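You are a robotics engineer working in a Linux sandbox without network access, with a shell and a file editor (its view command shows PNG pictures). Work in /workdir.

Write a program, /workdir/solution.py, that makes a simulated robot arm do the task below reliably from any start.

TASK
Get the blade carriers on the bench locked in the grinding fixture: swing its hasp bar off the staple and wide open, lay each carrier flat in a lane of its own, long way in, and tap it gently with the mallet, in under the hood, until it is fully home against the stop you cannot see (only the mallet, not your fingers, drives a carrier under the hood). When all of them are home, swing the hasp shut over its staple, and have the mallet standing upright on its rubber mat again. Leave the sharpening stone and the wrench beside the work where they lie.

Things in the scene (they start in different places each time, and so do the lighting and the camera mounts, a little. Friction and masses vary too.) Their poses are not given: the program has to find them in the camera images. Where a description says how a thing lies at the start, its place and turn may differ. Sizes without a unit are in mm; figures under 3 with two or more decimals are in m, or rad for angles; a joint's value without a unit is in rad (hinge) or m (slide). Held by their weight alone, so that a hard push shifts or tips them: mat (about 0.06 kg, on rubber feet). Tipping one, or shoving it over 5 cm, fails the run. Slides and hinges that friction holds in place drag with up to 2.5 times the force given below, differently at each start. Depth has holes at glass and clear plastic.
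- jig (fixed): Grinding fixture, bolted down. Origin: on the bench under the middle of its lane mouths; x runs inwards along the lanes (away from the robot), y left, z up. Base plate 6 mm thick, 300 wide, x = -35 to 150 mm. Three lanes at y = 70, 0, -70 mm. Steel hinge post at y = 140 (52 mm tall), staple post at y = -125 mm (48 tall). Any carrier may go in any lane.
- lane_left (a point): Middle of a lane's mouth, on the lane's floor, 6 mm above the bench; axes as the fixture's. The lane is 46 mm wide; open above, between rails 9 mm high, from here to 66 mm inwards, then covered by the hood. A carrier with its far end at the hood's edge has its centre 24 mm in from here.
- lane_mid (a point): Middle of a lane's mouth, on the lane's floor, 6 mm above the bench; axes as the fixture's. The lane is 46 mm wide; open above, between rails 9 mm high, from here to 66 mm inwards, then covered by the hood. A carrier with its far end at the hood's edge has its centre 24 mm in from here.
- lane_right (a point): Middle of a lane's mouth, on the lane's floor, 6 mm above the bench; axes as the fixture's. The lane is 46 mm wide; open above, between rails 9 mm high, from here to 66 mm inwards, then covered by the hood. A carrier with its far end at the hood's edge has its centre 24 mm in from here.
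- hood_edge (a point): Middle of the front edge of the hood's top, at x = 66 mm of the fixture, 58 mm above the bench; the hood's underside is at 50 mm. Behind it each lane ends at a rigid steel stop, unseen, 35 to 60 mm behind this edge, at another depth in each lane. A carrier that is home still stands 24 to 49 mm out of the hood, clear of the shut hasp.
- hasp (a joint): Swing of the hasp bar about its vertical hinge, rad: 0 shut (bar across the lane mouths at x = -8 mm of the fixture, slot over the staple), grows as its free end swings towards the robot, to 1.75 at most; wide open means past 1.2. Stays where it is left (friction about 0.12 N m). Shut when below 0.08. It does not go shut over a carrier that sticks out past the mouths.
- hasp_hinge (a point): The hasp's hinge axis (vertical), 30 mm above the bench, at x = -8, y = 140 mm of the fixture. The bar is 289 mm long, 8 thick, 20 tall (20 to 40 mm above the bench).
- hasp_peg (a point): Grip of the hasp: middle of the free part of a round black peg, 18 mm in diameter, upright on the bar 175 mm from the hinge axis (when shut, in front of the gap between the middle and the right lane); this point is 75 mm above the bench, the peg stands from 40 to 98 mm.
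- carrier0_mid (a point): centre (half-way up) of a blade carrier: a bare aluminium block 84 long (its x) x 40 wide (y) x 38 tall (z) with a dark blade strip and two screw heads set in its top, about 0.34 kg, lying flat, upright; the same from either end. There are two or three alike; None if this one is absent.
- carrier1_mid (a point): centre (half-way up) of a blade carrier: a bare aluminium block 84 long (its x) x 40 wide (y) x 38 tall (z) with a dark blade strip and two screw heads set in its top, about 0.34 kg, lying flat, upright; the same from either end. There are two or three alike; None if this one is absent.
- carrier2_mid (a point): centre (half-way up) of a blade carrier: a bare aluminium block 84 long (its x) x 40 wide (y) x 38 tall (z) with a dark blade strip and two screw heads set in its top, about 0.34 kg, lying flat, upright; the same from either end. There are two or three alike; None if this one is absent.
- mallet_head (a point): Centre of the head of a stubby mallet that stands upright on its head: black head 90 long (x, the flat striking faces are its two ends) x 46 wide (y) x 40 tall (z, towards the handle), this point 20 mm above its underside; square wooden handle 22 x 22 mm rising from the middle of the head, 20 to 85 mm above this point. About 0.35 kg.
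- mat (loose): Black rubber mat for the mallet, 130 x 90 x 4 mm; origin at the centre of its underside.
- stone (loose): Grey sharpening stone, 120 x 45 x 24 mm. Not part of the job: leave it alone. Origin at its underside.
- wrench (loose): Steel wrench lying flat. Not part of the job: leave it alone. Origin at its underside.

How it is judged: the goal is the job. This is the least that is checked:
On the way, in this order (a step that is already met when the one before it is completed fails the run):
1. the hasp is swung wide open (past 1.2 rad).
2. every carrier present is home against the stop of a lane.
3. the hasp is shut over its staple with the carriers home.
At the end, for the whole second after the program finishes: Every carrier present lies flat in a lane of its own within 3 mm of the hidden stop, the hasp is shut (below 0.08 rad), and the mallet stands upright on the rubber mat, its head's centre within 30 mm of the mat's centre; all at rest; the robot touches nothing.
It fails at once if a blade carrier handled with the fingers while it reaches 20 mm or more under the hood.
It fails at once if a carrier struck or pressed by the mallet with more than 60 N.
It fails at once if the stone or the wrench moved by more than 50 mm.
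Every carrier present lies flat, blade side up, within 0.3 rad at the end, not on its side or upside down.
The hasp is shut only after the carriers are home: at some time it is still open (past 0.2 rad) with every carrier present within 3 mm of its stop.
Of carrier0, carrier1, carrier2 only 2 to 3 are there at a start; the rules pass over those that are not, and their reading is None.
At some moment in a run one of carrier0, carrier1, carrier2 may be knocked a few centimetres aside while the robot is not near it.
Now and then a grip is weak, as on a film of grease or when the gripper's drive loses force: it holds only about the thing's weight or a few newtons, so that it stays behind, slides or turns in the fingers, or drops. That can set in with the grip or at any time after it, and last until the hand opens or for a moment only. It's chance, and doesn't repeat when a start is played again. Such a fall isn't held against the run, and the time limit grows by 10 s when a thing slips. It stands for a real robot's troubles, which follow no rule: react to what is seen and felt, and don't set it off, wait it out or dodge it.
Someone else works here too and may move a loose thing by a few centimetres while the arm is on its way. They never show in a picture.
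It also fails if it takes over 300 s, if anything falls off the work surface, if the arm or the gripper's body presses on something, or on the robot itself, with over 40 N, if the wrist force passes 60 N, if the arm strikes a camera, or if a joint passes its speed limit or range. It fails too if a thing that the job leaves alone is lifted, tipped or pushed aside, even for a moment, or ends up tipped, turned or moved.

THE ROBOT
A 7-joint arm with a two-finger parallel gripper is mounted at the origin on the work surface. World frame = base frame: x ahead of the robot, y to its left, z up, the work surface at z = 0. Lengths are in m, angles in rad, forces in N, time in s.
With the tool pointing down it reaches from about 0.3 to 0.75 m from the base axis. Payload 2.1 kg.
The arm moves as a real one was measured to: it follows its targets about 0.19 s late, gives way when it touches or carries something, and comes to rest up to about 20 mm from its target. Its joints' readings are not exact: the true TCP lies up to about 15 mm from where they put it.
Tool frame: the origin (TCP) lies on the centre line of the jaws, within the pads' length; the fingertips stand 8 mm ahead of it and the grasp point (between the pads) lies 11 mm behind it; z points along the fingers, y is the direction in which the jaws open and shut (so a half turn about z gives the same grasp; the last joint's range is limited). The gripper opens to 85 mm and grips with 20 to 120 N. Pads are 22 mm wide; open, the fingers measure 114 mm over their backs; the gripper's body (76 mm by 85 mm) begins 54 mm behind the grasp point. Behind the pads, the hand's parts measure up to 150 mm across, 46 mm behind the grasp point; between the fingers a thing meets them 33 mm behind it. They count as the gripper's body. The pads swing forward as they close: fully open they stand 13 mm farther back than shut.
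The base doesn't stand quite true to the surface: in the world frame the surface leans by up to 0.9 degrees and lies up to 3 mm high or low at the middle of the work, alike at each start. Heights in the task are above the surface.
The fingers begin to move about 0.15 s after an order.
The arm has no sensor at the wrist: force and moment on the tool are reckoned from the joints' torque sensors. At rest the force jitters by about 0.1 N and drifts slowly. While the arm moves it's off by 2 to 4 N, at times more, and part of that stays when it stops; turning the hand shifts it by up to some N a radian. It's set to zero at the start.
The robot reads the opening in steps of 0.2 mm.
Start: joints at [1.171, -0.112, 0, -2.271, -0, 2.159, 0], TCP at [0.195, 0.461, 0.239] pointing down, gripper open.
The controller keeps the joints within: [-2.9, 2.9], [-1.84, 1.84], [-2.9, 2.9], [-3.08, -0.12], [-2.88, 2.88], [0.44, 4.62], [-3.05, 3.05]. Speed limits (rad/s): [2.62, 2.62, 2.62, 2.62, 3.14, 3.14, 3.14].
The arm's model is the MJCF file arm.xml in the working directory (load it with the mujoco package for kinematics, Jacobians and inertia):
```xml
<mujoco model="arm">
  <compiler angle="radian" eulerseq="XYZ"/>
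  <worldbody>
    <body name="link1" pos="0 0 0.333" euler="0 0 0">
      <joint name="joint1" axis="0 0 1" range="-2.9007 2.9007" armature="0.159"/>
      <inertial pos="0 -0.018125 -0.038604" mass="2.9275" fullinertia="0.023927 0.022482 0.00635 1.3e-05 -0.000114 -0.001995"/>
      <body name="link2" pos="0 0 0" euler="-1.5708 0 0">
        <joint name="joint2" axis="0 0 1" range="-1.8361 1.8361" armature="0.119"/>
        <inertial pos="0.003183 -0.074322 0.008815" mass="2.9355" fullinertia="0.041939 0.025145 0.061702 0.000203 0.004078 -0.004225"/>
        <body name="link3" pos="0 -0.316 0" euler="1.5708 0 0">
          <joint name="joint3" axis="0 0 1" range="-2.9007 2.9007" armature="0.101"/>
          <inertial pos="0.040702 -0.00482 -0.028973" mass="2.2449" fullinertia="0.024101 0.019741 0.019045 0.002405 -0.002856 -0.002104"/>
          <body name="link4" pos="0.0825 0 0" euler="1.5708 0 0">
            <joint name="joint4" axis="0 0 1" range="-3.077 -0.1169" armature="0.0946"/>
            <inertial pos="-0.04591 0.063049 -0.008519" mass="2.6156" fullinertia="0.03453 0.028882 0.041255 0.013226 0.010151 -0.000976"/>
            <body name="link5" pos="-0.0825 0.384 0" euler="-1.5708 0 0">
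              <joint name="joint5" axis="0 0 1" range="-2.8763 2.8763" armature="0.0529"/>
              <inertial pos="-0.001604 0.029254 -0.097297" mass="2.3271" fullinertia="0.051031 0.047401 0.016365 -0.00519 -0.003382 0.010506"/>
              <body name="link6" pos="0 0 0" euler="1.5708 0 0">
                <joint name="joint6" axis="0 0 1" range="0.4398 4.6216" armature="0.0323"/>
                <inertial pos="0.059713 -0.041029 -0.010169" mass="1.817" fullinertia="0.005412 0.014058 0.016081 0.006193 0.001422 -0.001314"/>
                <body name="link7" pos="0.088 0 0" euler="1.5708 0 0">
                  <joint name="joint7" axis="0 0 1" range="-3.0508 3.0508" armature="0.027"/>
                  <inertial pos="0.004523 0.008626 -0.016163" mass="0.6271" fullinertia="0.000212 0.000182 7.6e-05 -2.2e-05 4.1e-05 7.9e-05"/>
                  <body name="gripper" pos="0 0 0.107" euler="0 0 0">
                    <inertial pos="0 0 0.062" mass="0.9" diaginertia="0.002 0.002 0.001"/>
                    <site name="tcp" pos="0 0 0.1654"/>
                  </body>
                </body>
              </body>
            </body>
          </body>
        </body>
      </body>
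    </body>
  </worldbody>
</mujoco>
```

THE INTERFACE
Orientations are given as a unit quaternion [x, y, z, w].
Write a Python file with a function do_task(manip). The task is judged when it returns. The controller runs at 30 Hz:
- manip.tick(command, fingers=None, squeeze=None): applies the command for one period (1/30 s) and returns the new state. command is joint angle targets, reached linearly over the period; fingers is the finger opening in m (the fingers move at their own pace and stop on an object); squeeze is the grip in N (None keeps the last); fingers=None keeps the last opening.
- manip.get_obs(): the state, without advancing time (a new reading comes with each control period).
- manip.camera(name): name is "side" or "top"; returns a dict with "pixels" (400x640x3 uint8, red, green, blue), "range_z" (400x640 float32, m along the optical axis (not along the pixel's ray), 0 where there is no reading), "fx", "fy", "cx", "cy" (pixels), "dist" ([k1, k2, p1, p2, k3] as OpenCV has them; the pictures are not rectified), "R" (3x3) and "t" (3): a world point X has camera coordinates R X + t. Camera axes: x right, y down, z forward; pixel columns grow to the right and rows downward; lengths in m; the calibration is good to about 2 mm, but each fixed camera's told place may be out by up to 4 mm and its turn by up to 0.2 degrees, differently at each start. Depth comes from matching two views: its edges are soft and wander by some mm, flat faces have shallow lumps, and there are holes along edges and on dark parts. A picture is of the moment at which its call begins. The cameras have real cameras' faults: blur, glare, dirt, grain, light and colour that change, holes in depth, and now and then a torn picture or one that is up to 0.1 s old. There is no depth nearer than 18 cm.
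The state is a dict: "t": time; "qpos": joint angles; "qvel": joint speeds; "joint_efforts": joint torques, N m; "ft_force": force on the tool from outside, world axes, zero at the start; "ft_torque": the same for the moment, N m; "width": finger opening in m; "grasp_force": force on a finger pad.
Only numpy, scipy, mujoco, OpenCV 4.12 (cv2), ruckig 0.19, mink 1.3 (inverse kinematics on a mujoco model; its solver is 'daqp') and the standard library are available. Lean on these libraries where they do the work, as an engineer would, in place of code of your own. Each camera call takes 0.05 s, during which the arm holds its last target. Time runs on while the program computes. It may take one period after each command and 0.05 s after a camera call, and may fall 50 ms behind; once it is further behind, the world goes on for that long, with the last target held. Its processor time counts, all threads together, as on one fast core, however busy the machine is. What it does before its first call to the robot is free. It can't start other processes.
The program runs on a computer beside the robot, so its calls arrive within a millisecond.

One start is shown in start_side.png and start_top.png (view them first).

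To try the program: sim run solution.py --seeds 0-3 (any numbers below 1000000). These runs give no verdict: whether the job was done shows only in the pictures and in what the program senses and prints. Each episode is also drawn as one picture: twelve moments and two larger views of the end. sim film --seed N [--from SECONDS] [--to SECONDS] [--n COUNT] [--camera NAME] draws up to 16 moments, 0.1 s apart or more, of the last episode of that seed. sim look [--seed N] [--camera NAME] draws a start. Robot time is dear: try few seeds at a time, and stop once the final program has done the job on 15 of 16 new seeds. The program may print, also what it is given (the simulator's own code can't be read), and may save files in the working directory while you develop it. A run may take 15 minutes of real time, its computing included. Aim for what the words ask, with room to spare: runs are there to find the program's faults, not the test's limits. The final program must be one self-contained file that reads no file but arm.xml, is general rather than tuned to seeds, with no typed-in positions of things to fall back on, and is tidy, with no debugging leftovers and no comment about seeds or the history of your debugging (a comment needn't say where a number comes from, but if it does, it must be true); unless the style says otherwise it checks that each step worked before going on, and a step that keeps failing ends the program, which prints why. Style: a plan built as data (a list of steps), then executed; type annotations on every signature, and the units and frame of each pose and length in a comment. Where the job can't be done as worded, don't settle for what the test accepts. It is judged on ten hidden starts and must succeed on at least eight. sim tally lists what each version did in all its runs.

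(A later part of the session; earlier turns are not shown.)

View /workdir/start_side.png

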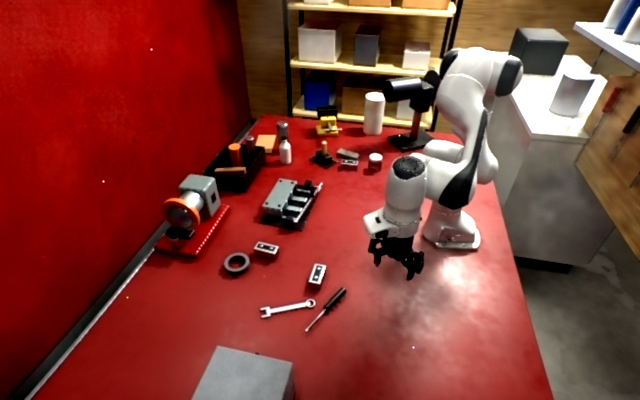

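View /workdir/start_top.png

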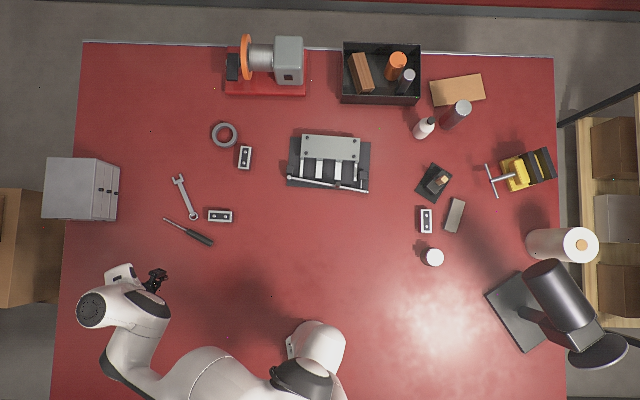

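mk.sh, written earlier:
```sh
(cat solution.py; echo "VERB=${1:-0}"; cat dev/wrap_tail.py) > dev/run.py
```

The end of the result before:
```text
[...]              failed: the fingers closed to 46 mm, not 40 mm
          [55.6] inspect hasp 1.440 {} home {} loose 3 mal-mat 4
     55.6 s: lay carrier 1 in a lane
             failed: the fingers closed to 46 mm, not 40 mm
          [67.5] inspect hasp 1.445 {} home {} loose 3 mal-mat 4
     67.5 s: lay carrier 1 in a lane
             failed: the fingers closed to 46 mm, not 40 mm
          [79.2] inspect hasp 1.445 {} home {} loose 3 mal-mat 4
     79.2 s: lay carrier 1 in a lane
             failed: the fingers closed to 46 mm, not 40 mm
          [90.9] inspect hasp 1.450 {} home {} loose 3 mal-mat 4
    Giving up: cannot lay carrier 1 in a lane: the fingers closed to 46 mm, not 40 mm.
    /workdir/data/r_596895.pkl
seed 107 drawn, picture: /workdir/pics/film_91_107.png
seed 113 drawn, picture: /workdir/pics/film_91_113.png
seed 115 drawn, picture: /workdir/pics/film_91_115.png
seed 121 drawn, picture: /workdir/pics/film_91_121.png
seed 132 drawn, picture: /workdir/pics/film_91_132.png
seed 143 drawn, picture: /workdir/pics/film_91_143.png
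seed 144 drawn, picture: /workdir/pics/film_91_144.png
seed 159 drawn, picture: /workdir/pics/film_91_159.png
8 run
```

```bash
cd /workdir; cat > dev/t6.py <<'E'
from ld import *
ims=[]
for n,T,P in [(570869,66,(0,.12)),(578709,138,(-.08,.08)),(615369,84,(-.08,.05)),(596895,36,(-.02,-.16)),(617534,160,(-.08,.2)),(617534,86.5,(-.05,-.25))]:
    log,V,F=load(n);t,v=min(V,key=lambda x:abs(x[0]-T));ims.append(crop(v,S.shifted(F,*P,.04),90,5))
log,V,F,b=pickle.load(open('data/r_586224.pkl','rb'));b=S.Bench(*b)
sv=[S.View([s],b) for t,c,s in V if c=='side' and 56<t<63]
_,VV,_=load(586224);cs=S.find_carriers([v for t,v in VV if t>57][0]);print(cs)
c=max(cs,key=lambda c:c[1]);ims+=[crop(v,c,75,6) for v in sv[:2]]
cv2.imwrite('pics/m.png',np.vstack([np.hstack(ims[:4]),np.hstack(ims[4:])]))
E
python dev/t6.py; python dev/pl.py 617534 130 180
```

View /workdir/pics/m.png

View /workdir/pics/p.png

```text
[array([0.597, 0.034, 0.   , 0.05 ]), array([0.468, 0.441, 0.   , 0.109]), array([ 0.406, -0.42 ,  0.   ,  1.992])]
```

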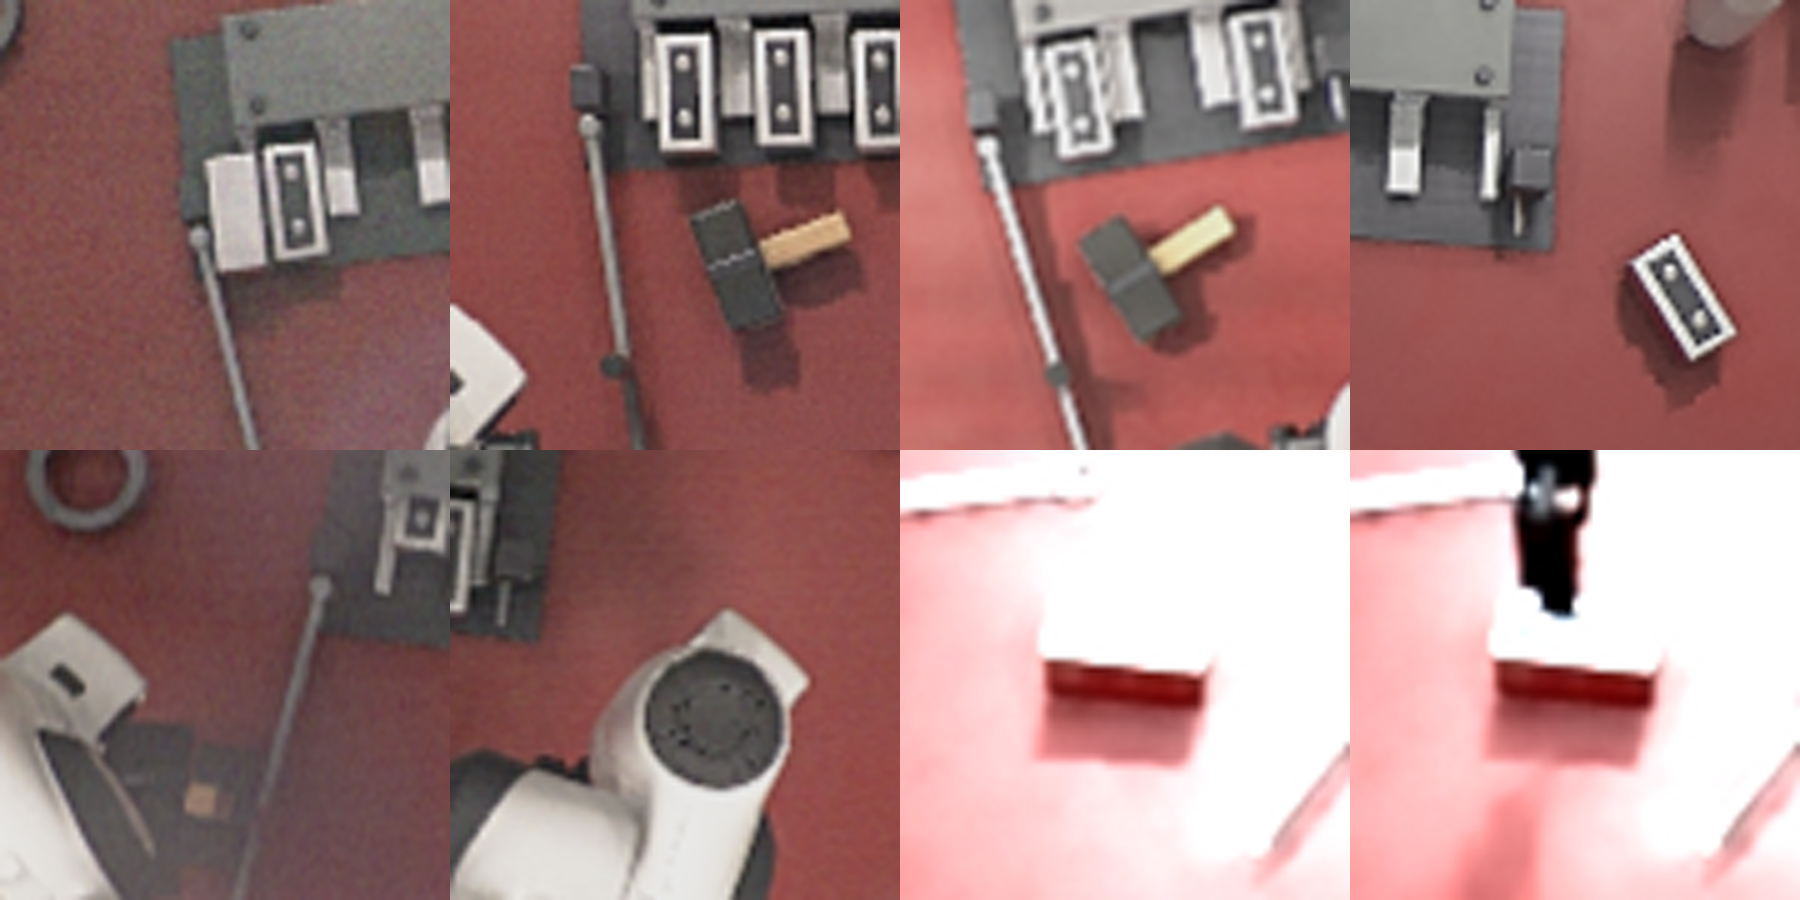

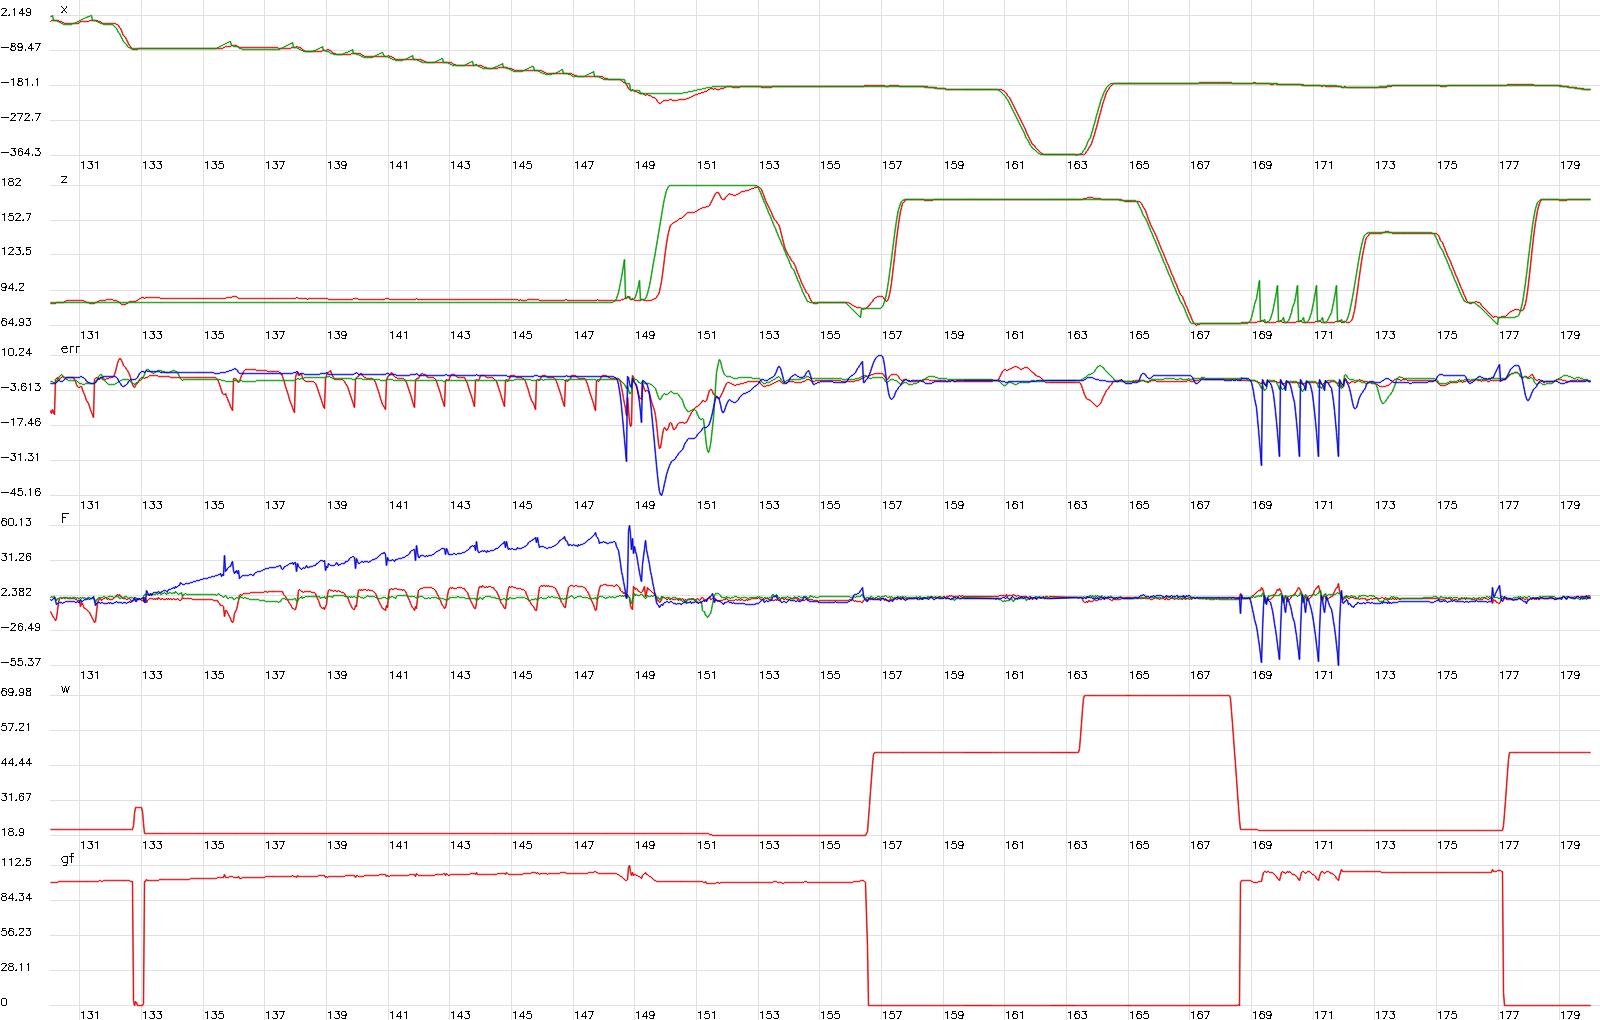

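```bash
cd /workdir; cat > dev/t6.py <<'E'
from ld import *
ims=[]
log,V,F=load(596895)
for t,v in V:
    if 30<t<50: print(t,S.find_carriers(v))
L=[l for l in log if 36<l['t']<42]
for l in L[::8]:print(round(l['t'],1),l['pose'],l['ref'],l['ft_force'].round(1),l['ft_torque'].round(1),round(l['width'],4),round(l['grasp_force']))
P=min(L,key=lambda l:l['pose'][2])['pose']
for T in (0,35,47,60):ims.append(crop(min(V,key=lambda x:abs(x[0]-T))[1],P,75,6))
log,V,F=load(578709);v=V[-1][1];ms.clear();m=S.find_mallet(v);print(m,ms[-2:])
for l in log[-40::4]+log[-2:]:print(round(l['t'],1),l['pose'],l['ref'],l['ft_force'].round(1),round(l['width'],4))
cv2.imwrite('pics/m.png',np.hstack(ims[:3]+[crop(v,m,75,6)]))
E
python dev/t6.py
```

View /workdir/pics/m.png

```text
30.8083 [array([0.574, 0.407, 0.   , 0.82 ]), array([0.325, 0.04 , 0.   , 0.051]), array([ 0.511, -0.347,  0.   ,  0.519])]
33.7167 [array([0.574, 0.407, 0.   , 0.82 ]), array([0.325, 0.04 , 0.   , 0.053]), array([ 0.511, -0.347,  0.   ,  0.518])]
43.0417 [array([0.574, 0.407, 0.   , 0.82 ]), array([ 0.526, -0.312,  0.   ,  0.52 ]), array([0.324, 0.04 , 0.   , 0.055])]
45.55 [array([0.574, 0.407, 0.   , 0.82 ]), array([ 0.526, -0.312,  0.   ,  0.52 ]), array([0.324, 0.04 , 0.   , 0.056])]
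36.0 [0.325 0.04  0.164 0.052] [0.325 0.04  0.149 0.053] [2.3 1.4 2.6] [ 0.3 -0.3 -0.2] 0.074 0
36.3 [0.324 0.04  0.124 0.055] [0.325 0.04  0.11  0.053] [ 1.6  0.8 -0.6] [ 0.3 -0.5 -0.1] 0.074 0
36.5 [0.324 0.04  0.096 0.055] [0.325 0.04  0.098 0.053] [ 2.4  1.8 -0.4] [ 0.5 -0.5 -0.3] 0.074 0
37.0 [0.325 0.04  0.099 0.054] [0.325 0.04  0.098 0.053] [ 1.5  2.1 -1.6] [ 0.7 -0.7 -0.3] 0.074 0
37.2 [0.325 0.04  0.095 0.054] [0.325 0.04  0.087 0.053] [2.7 1.5 1.4] [ 0.4 -0.5 -0.2] 0.074 0
37.5 [0.325 0.04  0.077 0.054] [0.325 0.04  0.071 0.053] [2.  0.8 1.6] [ 0.1 -0.2 -0. ] 0.074 0
37.8 [0.325 0.04  0.061 0.053] [0.325 0.04  0.055 0.053] [1.6 1.4 0.6] [ 0.4 -0.3 -0.2] 0.074 0
38.0 [0.325 0.04  0.046 0.053] [0.325 0.04  0.039 0.053] [2.4 1.5 0.9] [ 0.4 -0.5 -0.2] 0.074 0
38.3 [0.325 0.04  0.03  0.053] [0.325 0.04  0.023 0.053] [1.2 1.6 1.3] [ 0.4 -0.1 -0.3] 0.074 0
38.6 [0.325 0.04  0.015 0.053] [0.325 0.04  0.015 0.053] [ 2.5  1.3 -1. ] [ 0.4 -0.7 -0.2] 0.074 0
38.8 [0.326 0.04  0.015 0.053] [0.325 0.04  0.015 0.053] [ 2.2  0.5 -0.9] [ 0.2 -0.8  0. ] 0.074 0
39.1 [0.326 0.04  0.015 0.053] [0.325 0.04  0.015 0.053] [ 2.2  0.7 -0.3] [ 0.2 -0.7 -0. ] 0.074 0
39.4 [0.326 0.04  0.015 0.053] [0.325 0.04  0.015 0.053] [ 1.8  0.8 -0.3] [ 0.3 -0.6 -0.1] 0.074 0
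39.6 [0.325 0.04  0.015 0.053] [0.325 0.04  0.015 0.053] [1.9 0.8 0.2] [ 0.2 -0.5 -0. ] 0.074 0
39.9 [0.325 0.04  0.015 0.053] [0.325 0.04  0.015 0.053] [1.7 0.2 1.5] [-0.1 -0.5 -0.1] 0.0486 1
40.2 [0.325 0.039 0.016 0.05 ] [0.325 0.04  0.015 0.053] [ 2.3  1.4 -0.6] [ 1.  -0.7 -0.1] 0.0457 111
40.4 [0.324 0.039 0.015 0.05 ] [0.325 0.04  0.015 0.053] [ 2.4  1.1 -0.4] [ 0.4 -0.7 -0.1] 0.0736 0
40.7 [0.324 0.039 0.015 0.05 ] [0.325 0.04  0.017 0.053] [ 2.6  1.1 -0.6] [ 0.3 -0.8 -0.1] 0.074 0
41.0 [0.324 0.039 0.027 0.051] [0.325 0.04  0.052 0.053] [ 2.5  1.6 -2.9] [ 0.5 -0.9 -0.2] 0.074 0
41.2 [0.324 0.039 0.095 0.052] [0.325 0.04  0.124 0.053] [ 1.8  1.5 -0.3] [ 0.5 -0.6 -0.2] 0.074 0
41.5 [0.322 0.039 0.159 0.052] [0.325 0.04  0.167 0.053] [ 1.2  1.3 -0.9] [ 0.5 -0.8 -0.2] 0.074 0
41.8 [0.322 0.039 0.17  0.053] [0.325 0.04  0.17  0.053] [ 2.3  1.3 -1.9] [ 0.5 -1.  -0.1] 0.074 0
Traceback (most recent call last):
  File "/workdir/dev/t6.py", line 10, in <module>
    log,V,F=load(578709);v=V[-1][1];ms.clear();m=S.find_mallet(v);print(m,ms[-2:])
                                                 ~~~~~~~~~~~~~^^^
  File "/workdir/solution.py", line 393, in find_mallet
    raise StepFailed("no upright mallet is to be seen")
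solution.StepFailed: no upright mallet is to be seen
```

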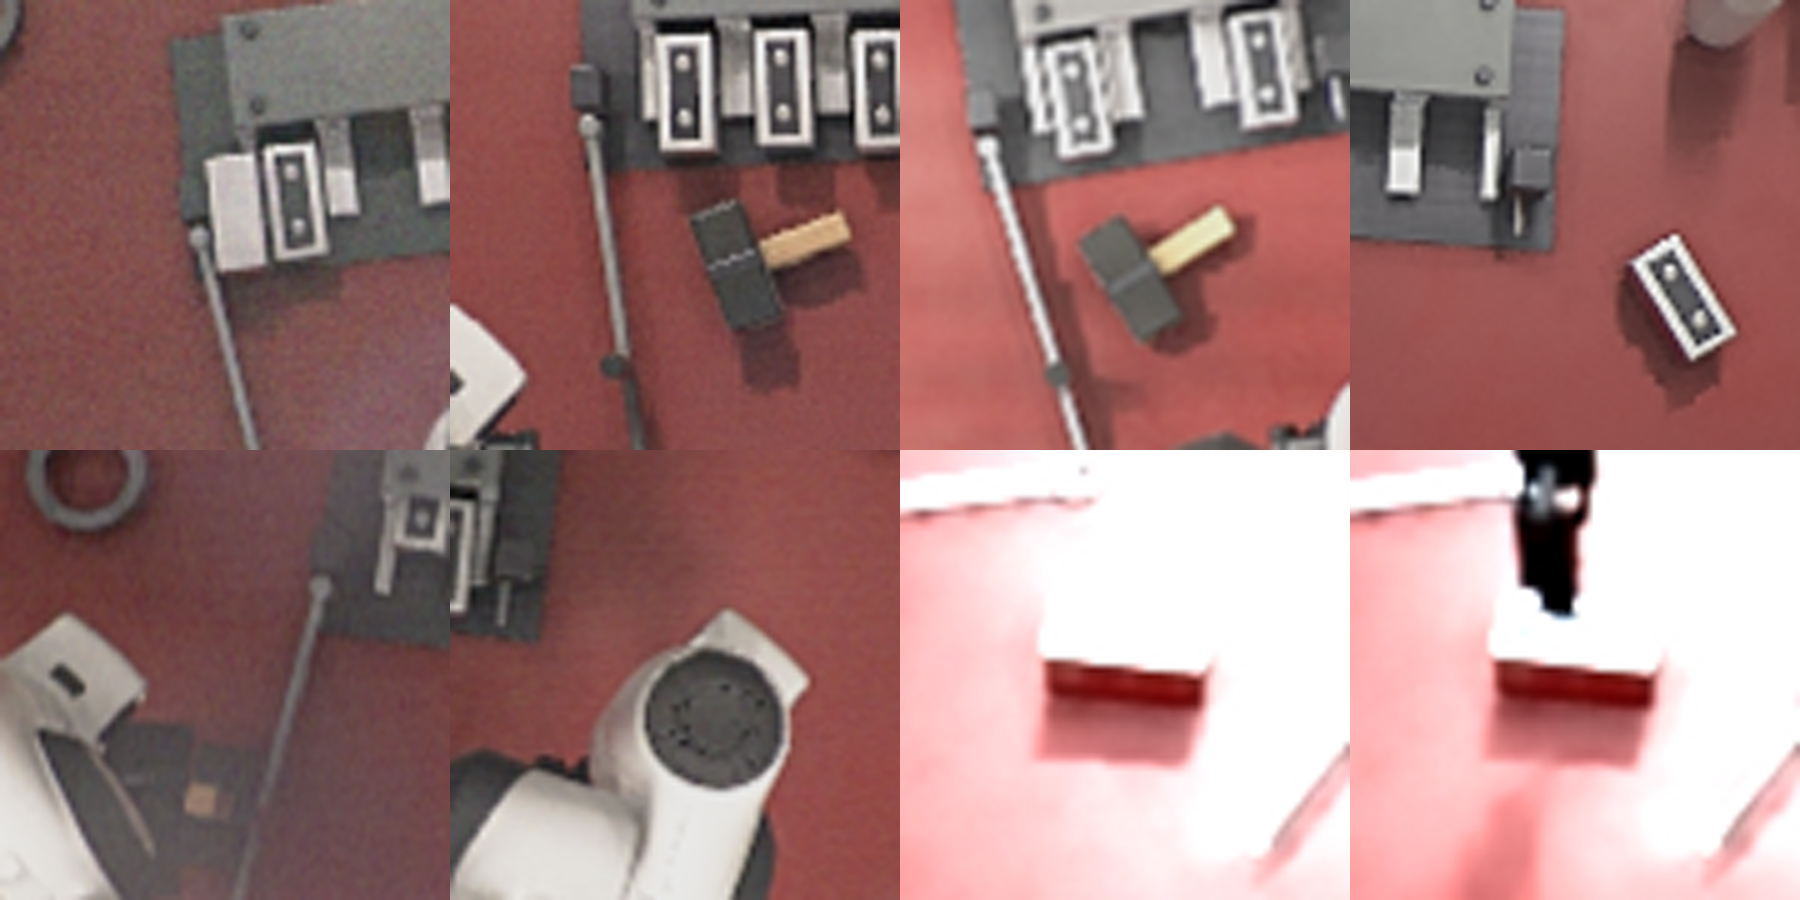

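```bash
cd /workdir; cat > dev/t6.py <<'E'
from ld import *
log,V,F=load(578709);print(F,[round(t) for t,v in V[-4:]])
for l in log[-130::8]+log[-4:]:print(round(l['t'],1),l['pose'],l['ref'],l['ft_force'].round(1),l['qpos'].round(2))
v=V[-1][1];cv2.imwrite('pics/m.png',crop(v,[.4,0,0],400,2))
E
python dev/t6.py
```

View /workdir/pics/film_91_121.png

```text
[0.579 0.091 0.    0.028] [144, 147, 149, 152]
150.3 [ 0.337  0.284  0.17  -0.002] [0.337 0.283 0.17  0.003] [-0.6 -2.1  0.5] [ 0.7  -0.17 -0.   -2.51 -0.02  2.35  0.72]
150.5 [0.337 0.283 0.17  0.045] [0.336 0.279 0.17  0.117] [-0.2  0.5  0.2] [ 0.7  -0.17 -0.   -2.51 -0.02  2.35  0.65]
150.8 [0.336 0.273 0.169 0.297] [0.336 0.267 0.17  0.447] [-0.1  1.5  0.8] [ 0.68 -0.19 -0.   -2.54 -0.02  2.35  0.35]
151.1 [0.334 0.257 0.17  0.71 ] [0.334 0.252 0.17  0.866] [-1.3  0.3  0.9] [ 0.65 -0.23 -0.   -2.57 -0.02  2.35 -0.1 ]
151.3 [0.333 0.242 0.17  1.13 ] [0.332 0.237 0.17  1.277] [ 0.4  0.5 -0.1] [ 0.62 -0.26 -0.   -2.6  -0.02  2.35 -0.54]
151.6 [0.331 0.23  0.17  1.473] [0.331 0.228 0.17  1.542] [-0.5  0.5  0.7] [ 0.6  -0.29 -0.   -2.63 -0.02  2.35 -0.88]
151.9 [0.33  0.226 0.17  1.599] [0.33  0.226 0.17  1.599] [ 0.   1.  -0.7] [ 0.6  -0.3  -0.   -2.64 -0.02  2.35 -0.99]
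153.2 [0.33  0.226 0.17  1.601] [0.33  0.226 0.17  1.598] [-0.2  0.8 -0.1] [ 0.6  -0.3  -0.   -2.64 -0.02  2.35 -0.99]
153.4 [0.334 0.226 0.17  1.583] [0.347 0.226 0.17  1.554] [-2.3 -1.2 -0.4] [ 0.59 -0.28 -0.   -2.62 -0.02  2.35 -0.97]
153.7 [0.372 0.226 0.172 1.486] [0.393 0.224 0.17  1.427] [-2.2 -0.5  0.5] [ 0.53 -0.18 -0.   -2.51 -0.02  2.35 -0.92]
154.0 [0.432 0.219 0.171 1.327] [0.454 0.213 0.17  1.266] [-1.6 -0.5  0.2] [ 0.46 -0.04 -0.   -2.35 -0.02  2.32 -0.84]
154.2 [0.493 0.203 0.17  1.166] [0.516 0.195 0.17  1.105] [-1.3 -2.2  1.1] [ 0.38  0.1  -0.   -2.18 -0.02  2.29 -0.76]
154.5 [0.554 0.179 0.17  1.004] [0.577 0.168 0.17  0.944] [-1.6 -0.3 -0. ] [ 0.3   0.23 -0.   -2.   -0.02  2.24 -0.67]
154.8 [0.614 0.147 0.17  0.842] [0.636 0.133 0.17  0.782] [-2.8  0.5  0.6] [ 0.22  0.36 -0.   -1.79 -0.01  2.17 -0.59]
155.0 [0.672 0.106 0.17  0.681] [0.694 0.089 0.17  0.621] [-1.8  1.3  0.5] [ 0.14  0.51 -0.   -1.56 -0.01  2.08 -0.51]
155.3 [0.726 0.057 0.17  0.52 ] [0.748 0.037 0.17  0.46 ] [-0.5  0.9  2.2] [ 0.07  0.69 -0.   -1.27 -0.01  1.96 -0.43]
155.6 [0.72  0.001 0.099 0.363] [ 0.798 -0.023  0.17   0.298] [3.5 0.7 4.3] [-0.01  0.96 -0.   -0.99 -0.01  1.73 -0.35]
155.5 [0.735 0.015 0.133 0.4  ] [ 0.786 -0.007  0.17   0.339] [ 2.1 -0.1  5.9] [ 0.01  0.88 -0.   -1.05 -0.01  1.81 -0.37]
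155.5 [0.729 0.008 0.117 0.381] [ 0.792 -0.015  0.17   0.318] [2.5 0.3 5.3] [-0.    0.92 -0.   -1.02 -0.01  1.77 -0.36]
155.6 [0.72  0.001 0.099 0.363] [ 0.798 -0.023  0.17   0.298] [3.5 0.7 4.3] [-0.01  0.96 -0.   -0.99 -0.01  1.73 -0.35]
155.6 [ 0.708 -0.006  0.078  0.346] [ 0.804 -0.031  0.17   0.278] [2.9 0.3 3.6] [-0.02  1.01 -0.   -0.96 -0.01  1.68 -0.34]
```

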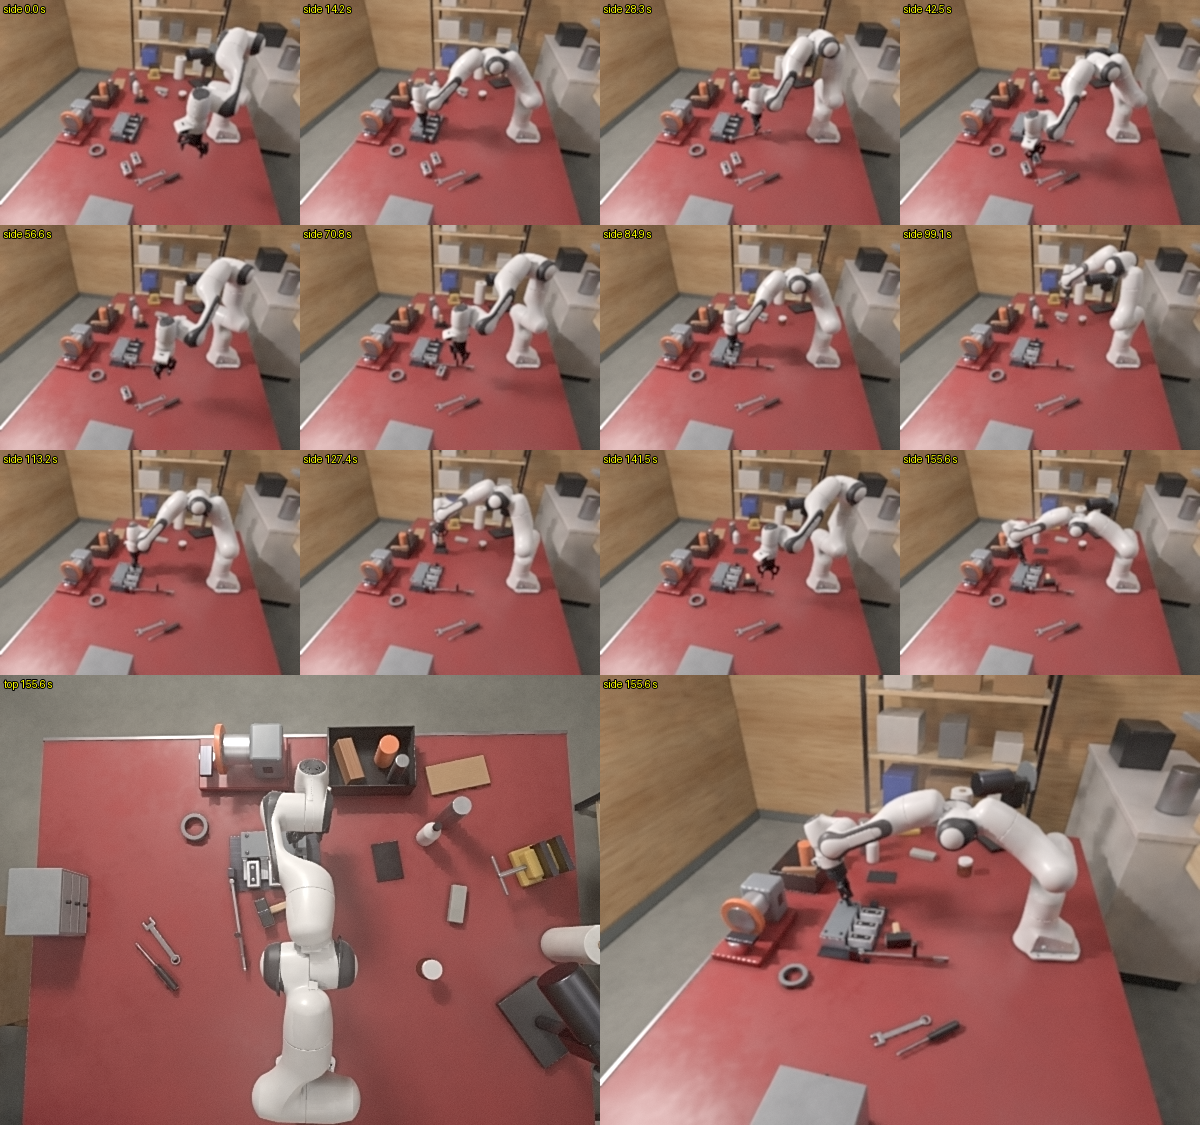

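```bash
cd /workdir; PYTHONPATH=dev python - <<'E'
from ed import edit
def between(a,b):
    s=open('solution.py').read();return s[s.index(a):s.index(b)]
edit('solution.py',
("REACH = 0.79  # m from the base axis, beyond which the hand cannot point down","REACH = 0.77  # m from the base axis, beyond which nothing is looked for"),
("    best = np.max(scores, axis=0)\n","    best = np.max(scores, axis=0) * (apart(WORK_AREA, np.zeros(2)) < REACH)\n"),
("return np.hypot(*pose[:2]) < REACH and all(","return all("),
("OVERLOAD = 30.0  # N that end any move","LOADED, OVERLOAD = 15.0, 28.0  # N that stop the tracking error's integral, and any move"),
("""        self.integral = np.clip(self.integral + INTEGRAL_GAIN * DT * np.clip(error, -0.01, 0.01), -0.2, 0.2)
""","""        if np.linalg.norm(self.force) < LOADED:
            self.integral = np.clip(self.integral + INTEGRAL_GAIN * DT * np.clip(error, -0.01, 0.01), -0.2, 0.2)
"""),
("""        self.command = self.command + np.clip(command - self.command, -2.2 * DT, 2.2 * DT)
""","""        change = command - self.command
        self.command = self.command + change / max(1.0, abs(change).max() / (JOINT_SPEED * DT))
"""),
("TIP = 0.008 ","JOINT_SPEED = 2.2  # rad/s, the most that is commanded\nTIP = 0.008 "),
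("""        rest, integral = self.force, self.integral
        while result""","""        limit, integral = max(OVERLOAD, np.linalg.norm(self.force) + TOUCH), self.integral
        while result"""),
("if np.linalg.norm(self.force - rest) > OVERLOAD:","if np.linalg.norm(self.force) > limit:"),
("""                  and self.view.sample(self.view.height, corners(pose, CARRIER)).max() > TRAVEL_Z]""",
 """                  and self.view.sample(self.view.covered, corners(pose, CARRIER)).any()]"""),
(between("    @cached_property\n    def clutter","    def project"),'''    @cached_property
    def covered(self) -> Array:
        """1 in and beside the pixels that show the arm or anything else as high, otherwise 0."""
        return cv2.dilate((self.height > TRAVEL_Z - 0.02).astype(np.uint8), np.ones((9, 9)))

    @cached_property
    def clutter(self) -> Array:
        """Points (m, bench frame) on things that stand on the bench, below the travelling hand."""
        return self.points[(self.points[..., 2] > 0.012) & (self.covered == 0)]

'''),
("        self.loose = seen + hidden\n","        self.loose = seen + [pose for pose in hidden if not in_lane(pose)]\n"),
("        self.put_back: Pose","        self.last_aim = np.zeros(4)  # hand pose of the last attempt to pick something up\n        self.put_back: Pose"),
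("""    if has_moved(side, job.look("side", 3), outline):
""","""    confirmed = apart(hand, job.last_aim) < 0.004  # the top camera saw it there twice; the side one can err
    job.last_aim = hand
    if not confirmed and has_moved(side, job.look("side", 3), outline):
"""),
(between("def carry(","def let_go"),'''def obstacles(job: Job) -> Array:
    """Points (m) on top of what is in the latest view, and of what is known but may be hidden."""
    fixture = [grid(HOOD_FRONT, HOOD_BACK, -HOOD_HALF_WIDTH, HOOD_HALF_WIDTH, HOOD_TOP, 0.021),
               grid(-0.01, 0.04, -0.15, 0.15, POST_TOP, 0.025)]
    hasp = np.vstack([np.linspace([0, 0, BAR_TOP], [BAR_LENGTH, 0, BAR_TOP], 15), [PEG_ARM, 0, PEG_TOP]])
    things = np.vstack([job.view.clutter, placed(hasp_frame(job.fixture, job.hasp), hasp),
                        *(placed(job.fixture, part.reshape(-1, 3)) for part in fixture),
                        *(corners(pose, CARRIER) for pose in job.loose), corners(job.mallet, HANDLE)])
    return things[apart(things, job.mallet) > 0.06] if job.has_mallet else things


def carry(job: Job, hand: Pose, margin: float = 0.022) -> None:
    """Carry the held thing to above the hand pose, only a margin (m) over what is on the way, so
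    that it has not far to fall."""
    arm = job.arm
    hang, yaw = (MALLET_GRIP_Z, np.pi / 2) if job.has_mallet else (CARRIER_GRIP_Z, 0.0)  # m, rad in the hand
    things = obstacles(job)
    on_route = np.zeros(len(things), bool)
    for pose in np.linspace(arm.target, hand, 25):
        x, y, _ = abs(local(shifted(pose, yaw=yaw), things).T)
        on_route |= np.where(things[:, 2] > HOOD_TOP + 0.01, np.hypot(x, y) < 0.085, (x < 0.057) & (y < 0.045))
    z = things[on_route, 2].max(initial=STONE_TOP) + margin + hang
    arm.move(shifted(arm.target, z=0.012), SLOW)
    arm.rise(z)
    if arm.feel(at_height(hand, max(z, hand[2] + 0.01)), CARRYING, BUMP) is not None:
        raise StepFailed("what the hand carried ran into something")


'''),
("FAST, BRISK, SLOW, CREEP = 0.40, 0.15,","FAST, CARRYING, BRISK, SLOW, CREEP = 0.40, 0.20, 0.15,"),
("HINGE = (-0.008, 0.140)  # x, y\n","HINGE, POST_TOP = (-0.008, 0.140), 0.052  # (x, y), z\n"),
("MAT = (0.130, 0.090, 0.004)\n","MAT = (0.130, 0.090, 0.004)\nSTONE_TOP = 0.024\n"),
(between("def set_down","def land("),'''def set_down(job: Job, hand: Pose, margin: float = 0.022) -> None:
    """Carry the held thing, a margin (m) over what is on the way, and stand it at the hand pose."""
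    carry(job, hand, margin)
    land(job.arm, hand)
    let_go(job)


'''),
("""        set_down(job)
    elif job.put_back""","""        try:
            set_down(job, job.put_back, margin=0.05)  # it may have slid down in the fingers
        except StepFailed:
            if arm.held_width is not None:
                land(arm, at_height(arm.target, job.put_back[2]))
            let_go(job)
    elif job.put_back"""),
("    set_down(job)\n    job.inspect","    set_down(job, job.put_back)\n    job.inspect"),
("    job.touched_off = True\n","    job.touched_off = True\n    job.inspect()\n"),
("""def swing_hasp(job: Job, goal: float) -> None:
    \"\"\"Swing the hasp by its peg to an angle (rad); at zero, ease it against its staple post.\"\"\"
    arm = job.arm
""","""def in_sweep(job: Job, carrier: Pose, margin: float = 0.004) -> bool:
    \"\"\"Whether the bar would come within a margin (m) of a carrier if the hasp were opened.\"\"\"
    ends = local(hasp_frame(job.fixture, 0.0), corners(carrier, CARRIER))  # m, frame of the shut hasp
    x, y, _ = np.vstack([np.linspace(ends, ends[order], 5) for order in ([1, 0, 3, 2], [2, 3, 0, 1])]).T
    angle = -np.arctan2(y, x)
    return bool(np.any((np.hypot(x, y) < BAR_LENGTH + margin) & (angle > job.hasp) & (angle < HASP_WIDE + 0.03)))


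def way_is_clear(job: Job) -> bool:
    \"\"\"Whether the hasp is open, or can open without pushing a carrier along.\"\"\"
    return job.hasp > HASP_OPEN or not any(in_sweep(job, pose) for pose in job.loose)


def clear_way(job: Job) -> None:
    \"\"\"Move a carrier out of the hasp's sweep, to a near spot with room round it.\"\"\"
    carrier = take_carrier(job, next(pose for pose in job.loose if in_sweep(job, pose)))
    things = obstacles(job)
    things = things[(apart(things, carrier) < 0.3) & (box(local(carrier, things), 0.12, 0.076) < 0.5)]
    spots = [carrier + np.r_[step, 0.0] for step in grid(-0.14, 0.14, -0.14, 0.14, -carrier[2], 0.02).reshape(-1, 3)]
    spots = [spot for spot in spots if 0.35 < np.hypot(*spot[:2]) < 0.7 and not in_sweep(job, spot, 0.02)]
    spot = max(spots, key=lambda s: 5 * apart(things, s).min(initial=0.075) - apart(s, carrier), default=carrier)
    set_down(job, job.put_back + spot - carrier)
    job.inspect()


def swing_hasp(job: Job, goals: tuple[float, ...]) -> None:
    \"\"\"Swing the hasp by its peg to each angle (rad) in turn; at zero, ease it onto its staple.\"\"\"
    arm, shutting = job.arm, goals[-1] == 0.0
"""),
("""    sweep(max(goal, 0.12), 0.12, JAM)
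    if goal == 0.0 and""","""    if job.hasp < HASP_OPEN and not shutting:
        job.look("top")
        job.note_loose()
        if not way_is_clear(job):
            raise StepFailed("a carrier has come into the hasp's way")
    for goal in goals:
        sweep(max(goal, 0.12), 0.12, JAM)
    if shutting and"""),
("with_mallet=goal == 0.0","with_mallet=shutting"),
("""    Step("open the hasp", partial(swing_hasp, goal=HASP_WIDE), lambda job: job.hasp > HASP_OPEN or job.all_home()),""",
"""    Step("clear the hasp's way", clear_way, way_is_clear),
    Step("open the hasp", partial(swing_hasp, goals=(HASP_WIDE,)),
         lambda job: job.hasp > HASP_OPEN or job.all_home()),"""),
("goal=0.0)","goals=(0.0,))"),
("""def lay_carrier(job""",'''def take_carrier(job: Job, expected: Pose) -> Pose:
    """Grip the carrier that lies at or near the expected pose; returns where it lay."""
    side = job.look_closely(corners(expected, (0.11, 0.07, CARRIER[2])), hand_pose(expected, 0.0))
    job.note_loose()
    carrier = min(job.loose, key=partial(apart, expected), default=expected)
    if carrier is expected or apart(carrier, expected) > 0.1:
        job.loose = [pose for pose in job.loose if pose is not expected]
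        raise StepFailed("the carrier is not where it was")
    hand, opening = carrier_grip(job, carrier)
    pick_up(job, hand, opening, CARRIER[1], corners(carrier, CARRIER), side)
    job.put_back = hand
    job.loose = [pose for pose in job.loose if pose is not carrier]
    return carrier


def lay_carrier(job'''),
(between("    side = job.look_closely(corners(expected","    free = [y"),'''    along, across, _ = local(hasp_frame(job.fixture, job.hasp), corners(expected, CARRIER)).T  # m, hasp frame
    if along.mean() > 0.08 and along.min() < BAR_LENGTH and abs(across).min() < 0.028:
        swing_hasp(job, (HASP_WIDEST,) if across.mean() > 0 else (HASP_WIDEST, HASP_OPEN + 0.08))  # room for a finger
        expected = min(job.loose, key=partial(apart, expected), default=expected)
    carrier = take_carrier(job, expected)

'''),
("local(hand, carrier)[0]","local(job.put_back, carrier)[0]"),
("HASP_WIDE, HASP_OPEN, HASP_SHUT = 1.45, 1.30, 0.05  # rad: aimed at, least accepted, most accepted","HASP_WIDE, HASP_WIDEST = 1.45, 1.65  # rad that the hasp is swung to\nHASP_OPEN, HASP_SHUT = 1.30, 0.05  # rad beyond which it counts as open, and as shut"),
("behind = min(job.seated.values()) - 0.015","behind = min(job.seated.values()) - 0.020"),
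("""        if reached > HOME_RANGE[1] + 0.010:
""","""        if reached < end - 0.005:
            raise StepFailed("the mallet was stopped short of the carrier")
        if reached > HOME_RANGE[1] + 0.010:
"""),
)
edit('dev/inject.py',("def carry(job,hand):","def carry(job,hand,*a):"),("_c(job,hand)","_c(job,hand,*a)"))
E
cat > dev/go.sh <<'E'
sim run $1 --seeds $2 > dev/o.txt 2>&1; cat dev/o.txt >> dev/all.txt
grep 'seed.*: \|peaks\|fail\|recover\|Done\|Giving\|pkl\|INJECT\|clear the\|Error\|File\|hasp -\?0\..*home {[0-9]\|land \([3-9]\|[1-9][0-9]\|-[3-9]\)' dev/o.txt | sed 's/peaks (forces.*limit)//;s/ of it while the program computed//;s/carriers are home.*//' | cut -c1-200
E
sh dev/mk.sh 0; time sh dev/go.sh dev/run.py 159,143,3,9,10,11,118,124,129,130,139,153
```

```text
seed 159: ran (185.77 s, 11.43 s)
  : {'wrist_N': 18.65, 'joint_speed': 0.53}; upsets: ['carrier0 was moved 19 mm at 9.6 s', 'carrier2 knocked at 39.2 s']
     23.1 s: clear the hasp's way
          [91.2] land 3.1
          [184.3] inspect hasp 0.005 {0: 29.5, 1: 22.0, 2: 38.4} home {0: 32.0, 1: 23.7, 2: 39.1} loose 0 mal-mat 3
    Done: 3 
    /workdir/data/r_596781.pkl
seed 143: ran (170.3 s, 12.23 s)
  : {'wrist_N': 14.94, 'joint_speed': 0.56}; upsets: ['carrier0 knocked at 32.7 s']
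             failed: it was moved while the hand was on its way
          [168.9] inspect hasp 0.025 {0: 30.4, 1: 22.1, 2: 37.3} home {0: 32.5, 1: 24.4, 2: 40.2} loose 0 mal-mat 1
    Done: 3 
    /workdir/data/r_586210.pkl
seed 3: ran (159.72 s, 9.4 s)
  : {'wrist_N': 14.88, 'joint_speed': 0.55}; upsets: ['carrier0 was moved 25 mm at 24.9 s', 'carrier2 knocked at 36.8 s']
          [89.3] land 3.6
          [158.3] inspect hasp 0.005 {0: 30.0, 1: 21.5, 2: 38.2} home {0: 32.4, 1: 24.1, 2: 39.4} loose 0 mal-mat 1
    Done: 3 
    /workdir/data/r_601375.pkl
seed 9: ran (138.81 s, 8.46 s)
  : {'wrist_N': 15.35, 'joint_speed': 0.53}; upsets: ['carrier0 was moved 22 mm at 35.9 s', 'carrier1 knocked at 43.2 s']
          [137.4] inspect hasp 0.005 {0: 30.5, 2: 38.0} home {0: 32.2, 2: 40.5} loose 0 mal-mat 1
    Done: 2 
    /workdir/data/r_653606.pkl
seed 10: ran (165.15 s, 9.8 s)
  : {'wrist_N': 18.37, 'joint_speed': 0.55}; upsets: ['carrier1 knocked at 17.9 s']
          [53.3] land 3.0
          [163.7] inspect hasp 0.005 {0: 30.5, 1: 22.2, 2: 37.9} home {0: 31.9, 1: 24.3, 2: 40.4} loose 0 mal-mat 0
    Done: 3 
    /workdir/data/r_529875.pkl
seed 11: ran (208.37 s, 12.95 s)
  : {'wrist_N': 17.39, 'joint_speed': 0.56}; upsets: ['carrier2 knocked at 25.6 s']
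             failed: the fingers did not get between the rails
             failed: the fingers did not get between the rails
          [206.9] inspect hasp 0.005 {0: 29.6, 1: 21.8, 2: 37.9} home {0: 32.1, 1: 24.2, 2: 40.5} loose 0 mal-mat 2
    Done: 3 
    /workdir/data/r_542350.pkl
seed 118: ran (163.59 s, 11.07 s)
  : {'wrist_N': 15.12, 'joint_speed': 0.56}; upsets: ['carrier0 was moved 15 mm at 4.1 s', 'carrier1 knocked at 25.1 s']
          [162.2] inspect hasp -0.000 {0: 29.9, 1: 21.6, 2: 37.6} home {0: 31.6, 1: 23.4, 2: 39.6} loose 0 mal-mat 2
    Done: 3 
    /workdir/data/r_562260.pkl
seed 124: ran (158.07 s, 10.03 s)
  : {'wrist_N': 15.38, 'joint_speed': 0.56}; upsets: ['carrier2 knocked at 28.6 s']
          [156.6] inspect hasp 0.010 {0: 29.7, 1: 21.8, 2: 37.4} home {0: 31.4, 1: 23.3, 2: 38.5} loose 0 mal-mat 3
    Done: 3 
    /workdir/data/r_573205.pkl
seed 129: ran (160.57 s, 10.49 s)
  : {'wrist_N': 18.44, 'joint_speed': 0.52}; upsets: ['carrier2 knocked at 62.9 s']
     22.8 s: clear the hasp's way
          [69.8] land 5.4
          [159.2] inspect hasp 0.010 {0: 30.0, 2: 38.8} home {0: 31.0, 2: 38.9} loose 0 mal-mat 2
    Done: 2 
    /workdir/data/r_615942.pkl
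seed 130: ran (161.87 s, 9.03 s)
  : {'wrist_N': 17.43, 'joint_speed': 0.58}; upsets: ['carrier0 was moved 34 mm at 2.7 s', 'carrier0 knocked at 51.9 s']
             failed: the check afterwards shows it undone
          [67.3] land 13.8
          [70.4] land 14.8
          [73.7] land 14.6
          [75.8] land 14.6
          [160.5] inspect hasp 0.010 {0: 30.0, 2: 38.4} home {0: 31.9, 2: 40.4} loose 0 mal-mat 1
    Done: 2 
    /workdir/data/r_498006.pkl
seed 139: ran (156.81 s, 8.41 s)
  : {'wrist_N': 15.0, 'joint_speed': 0.55}; upsets: ['carrier2 knocked at 33.9 s']
             failed: the fingers did not get between the rails
          [155.4] inspect hasp 0.010 {0: 29.9, 2: 37.5} home {0: 32.9, 2: 39.3} loose 0 mal-mat 1
    Done: 2 
    /workdir/data/r_612233.pkl
seed 153: ran (167.85 s, 8.77 s)
  : {'wrist_N': 15.3, 'joint_speed': 0.56}; upsets: ['carrier0 was moved 26 mm at 3.0 s', 'carrier1 knocked at 39.4 s']
          [166.5] inspect hasp 0.015 {0: 30.0, 1: 22.2, 2: 38.2} home {0: 32.3, 1: 24.6, 2: 40.2} loose 0 mal-mat 2
    Done: 3 
    /workdir/data/r_632025.pkl
seed 3 drawn, picture: /workdir/pics/film_103_3.png
seed 9 drawn, picture: /workdir/pics/film_103_9.png
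seed 10 drawn, picture: /workdir/pics/film_103_10.png
seed 11 drawn, picture: /workdir/pics/film_103_11.png
seed 118 drawn, picture: /workdir/pics/film_103_118.png
seed 124 drawn, picture: /workdir/pics/film_103_124.png
seed 129 drawn, picture: /workdir/pics/film_103_129.png
seed 130 drawn, picture: /workdir/pics/film_103_130.png
seed 139 drawn, picture: /workdir/pics/film_103_139.png
seed 143 drawn, picture: /workdir/pics/film_103_143.png
seed 153 drawn, picture: /workdir/pics/film_103_153.png
seed 159 drawn, picture: /workdir/pics/film_103_159.png

real	13m21.622s
user	0m0.060s
sys	0m0.008s
```

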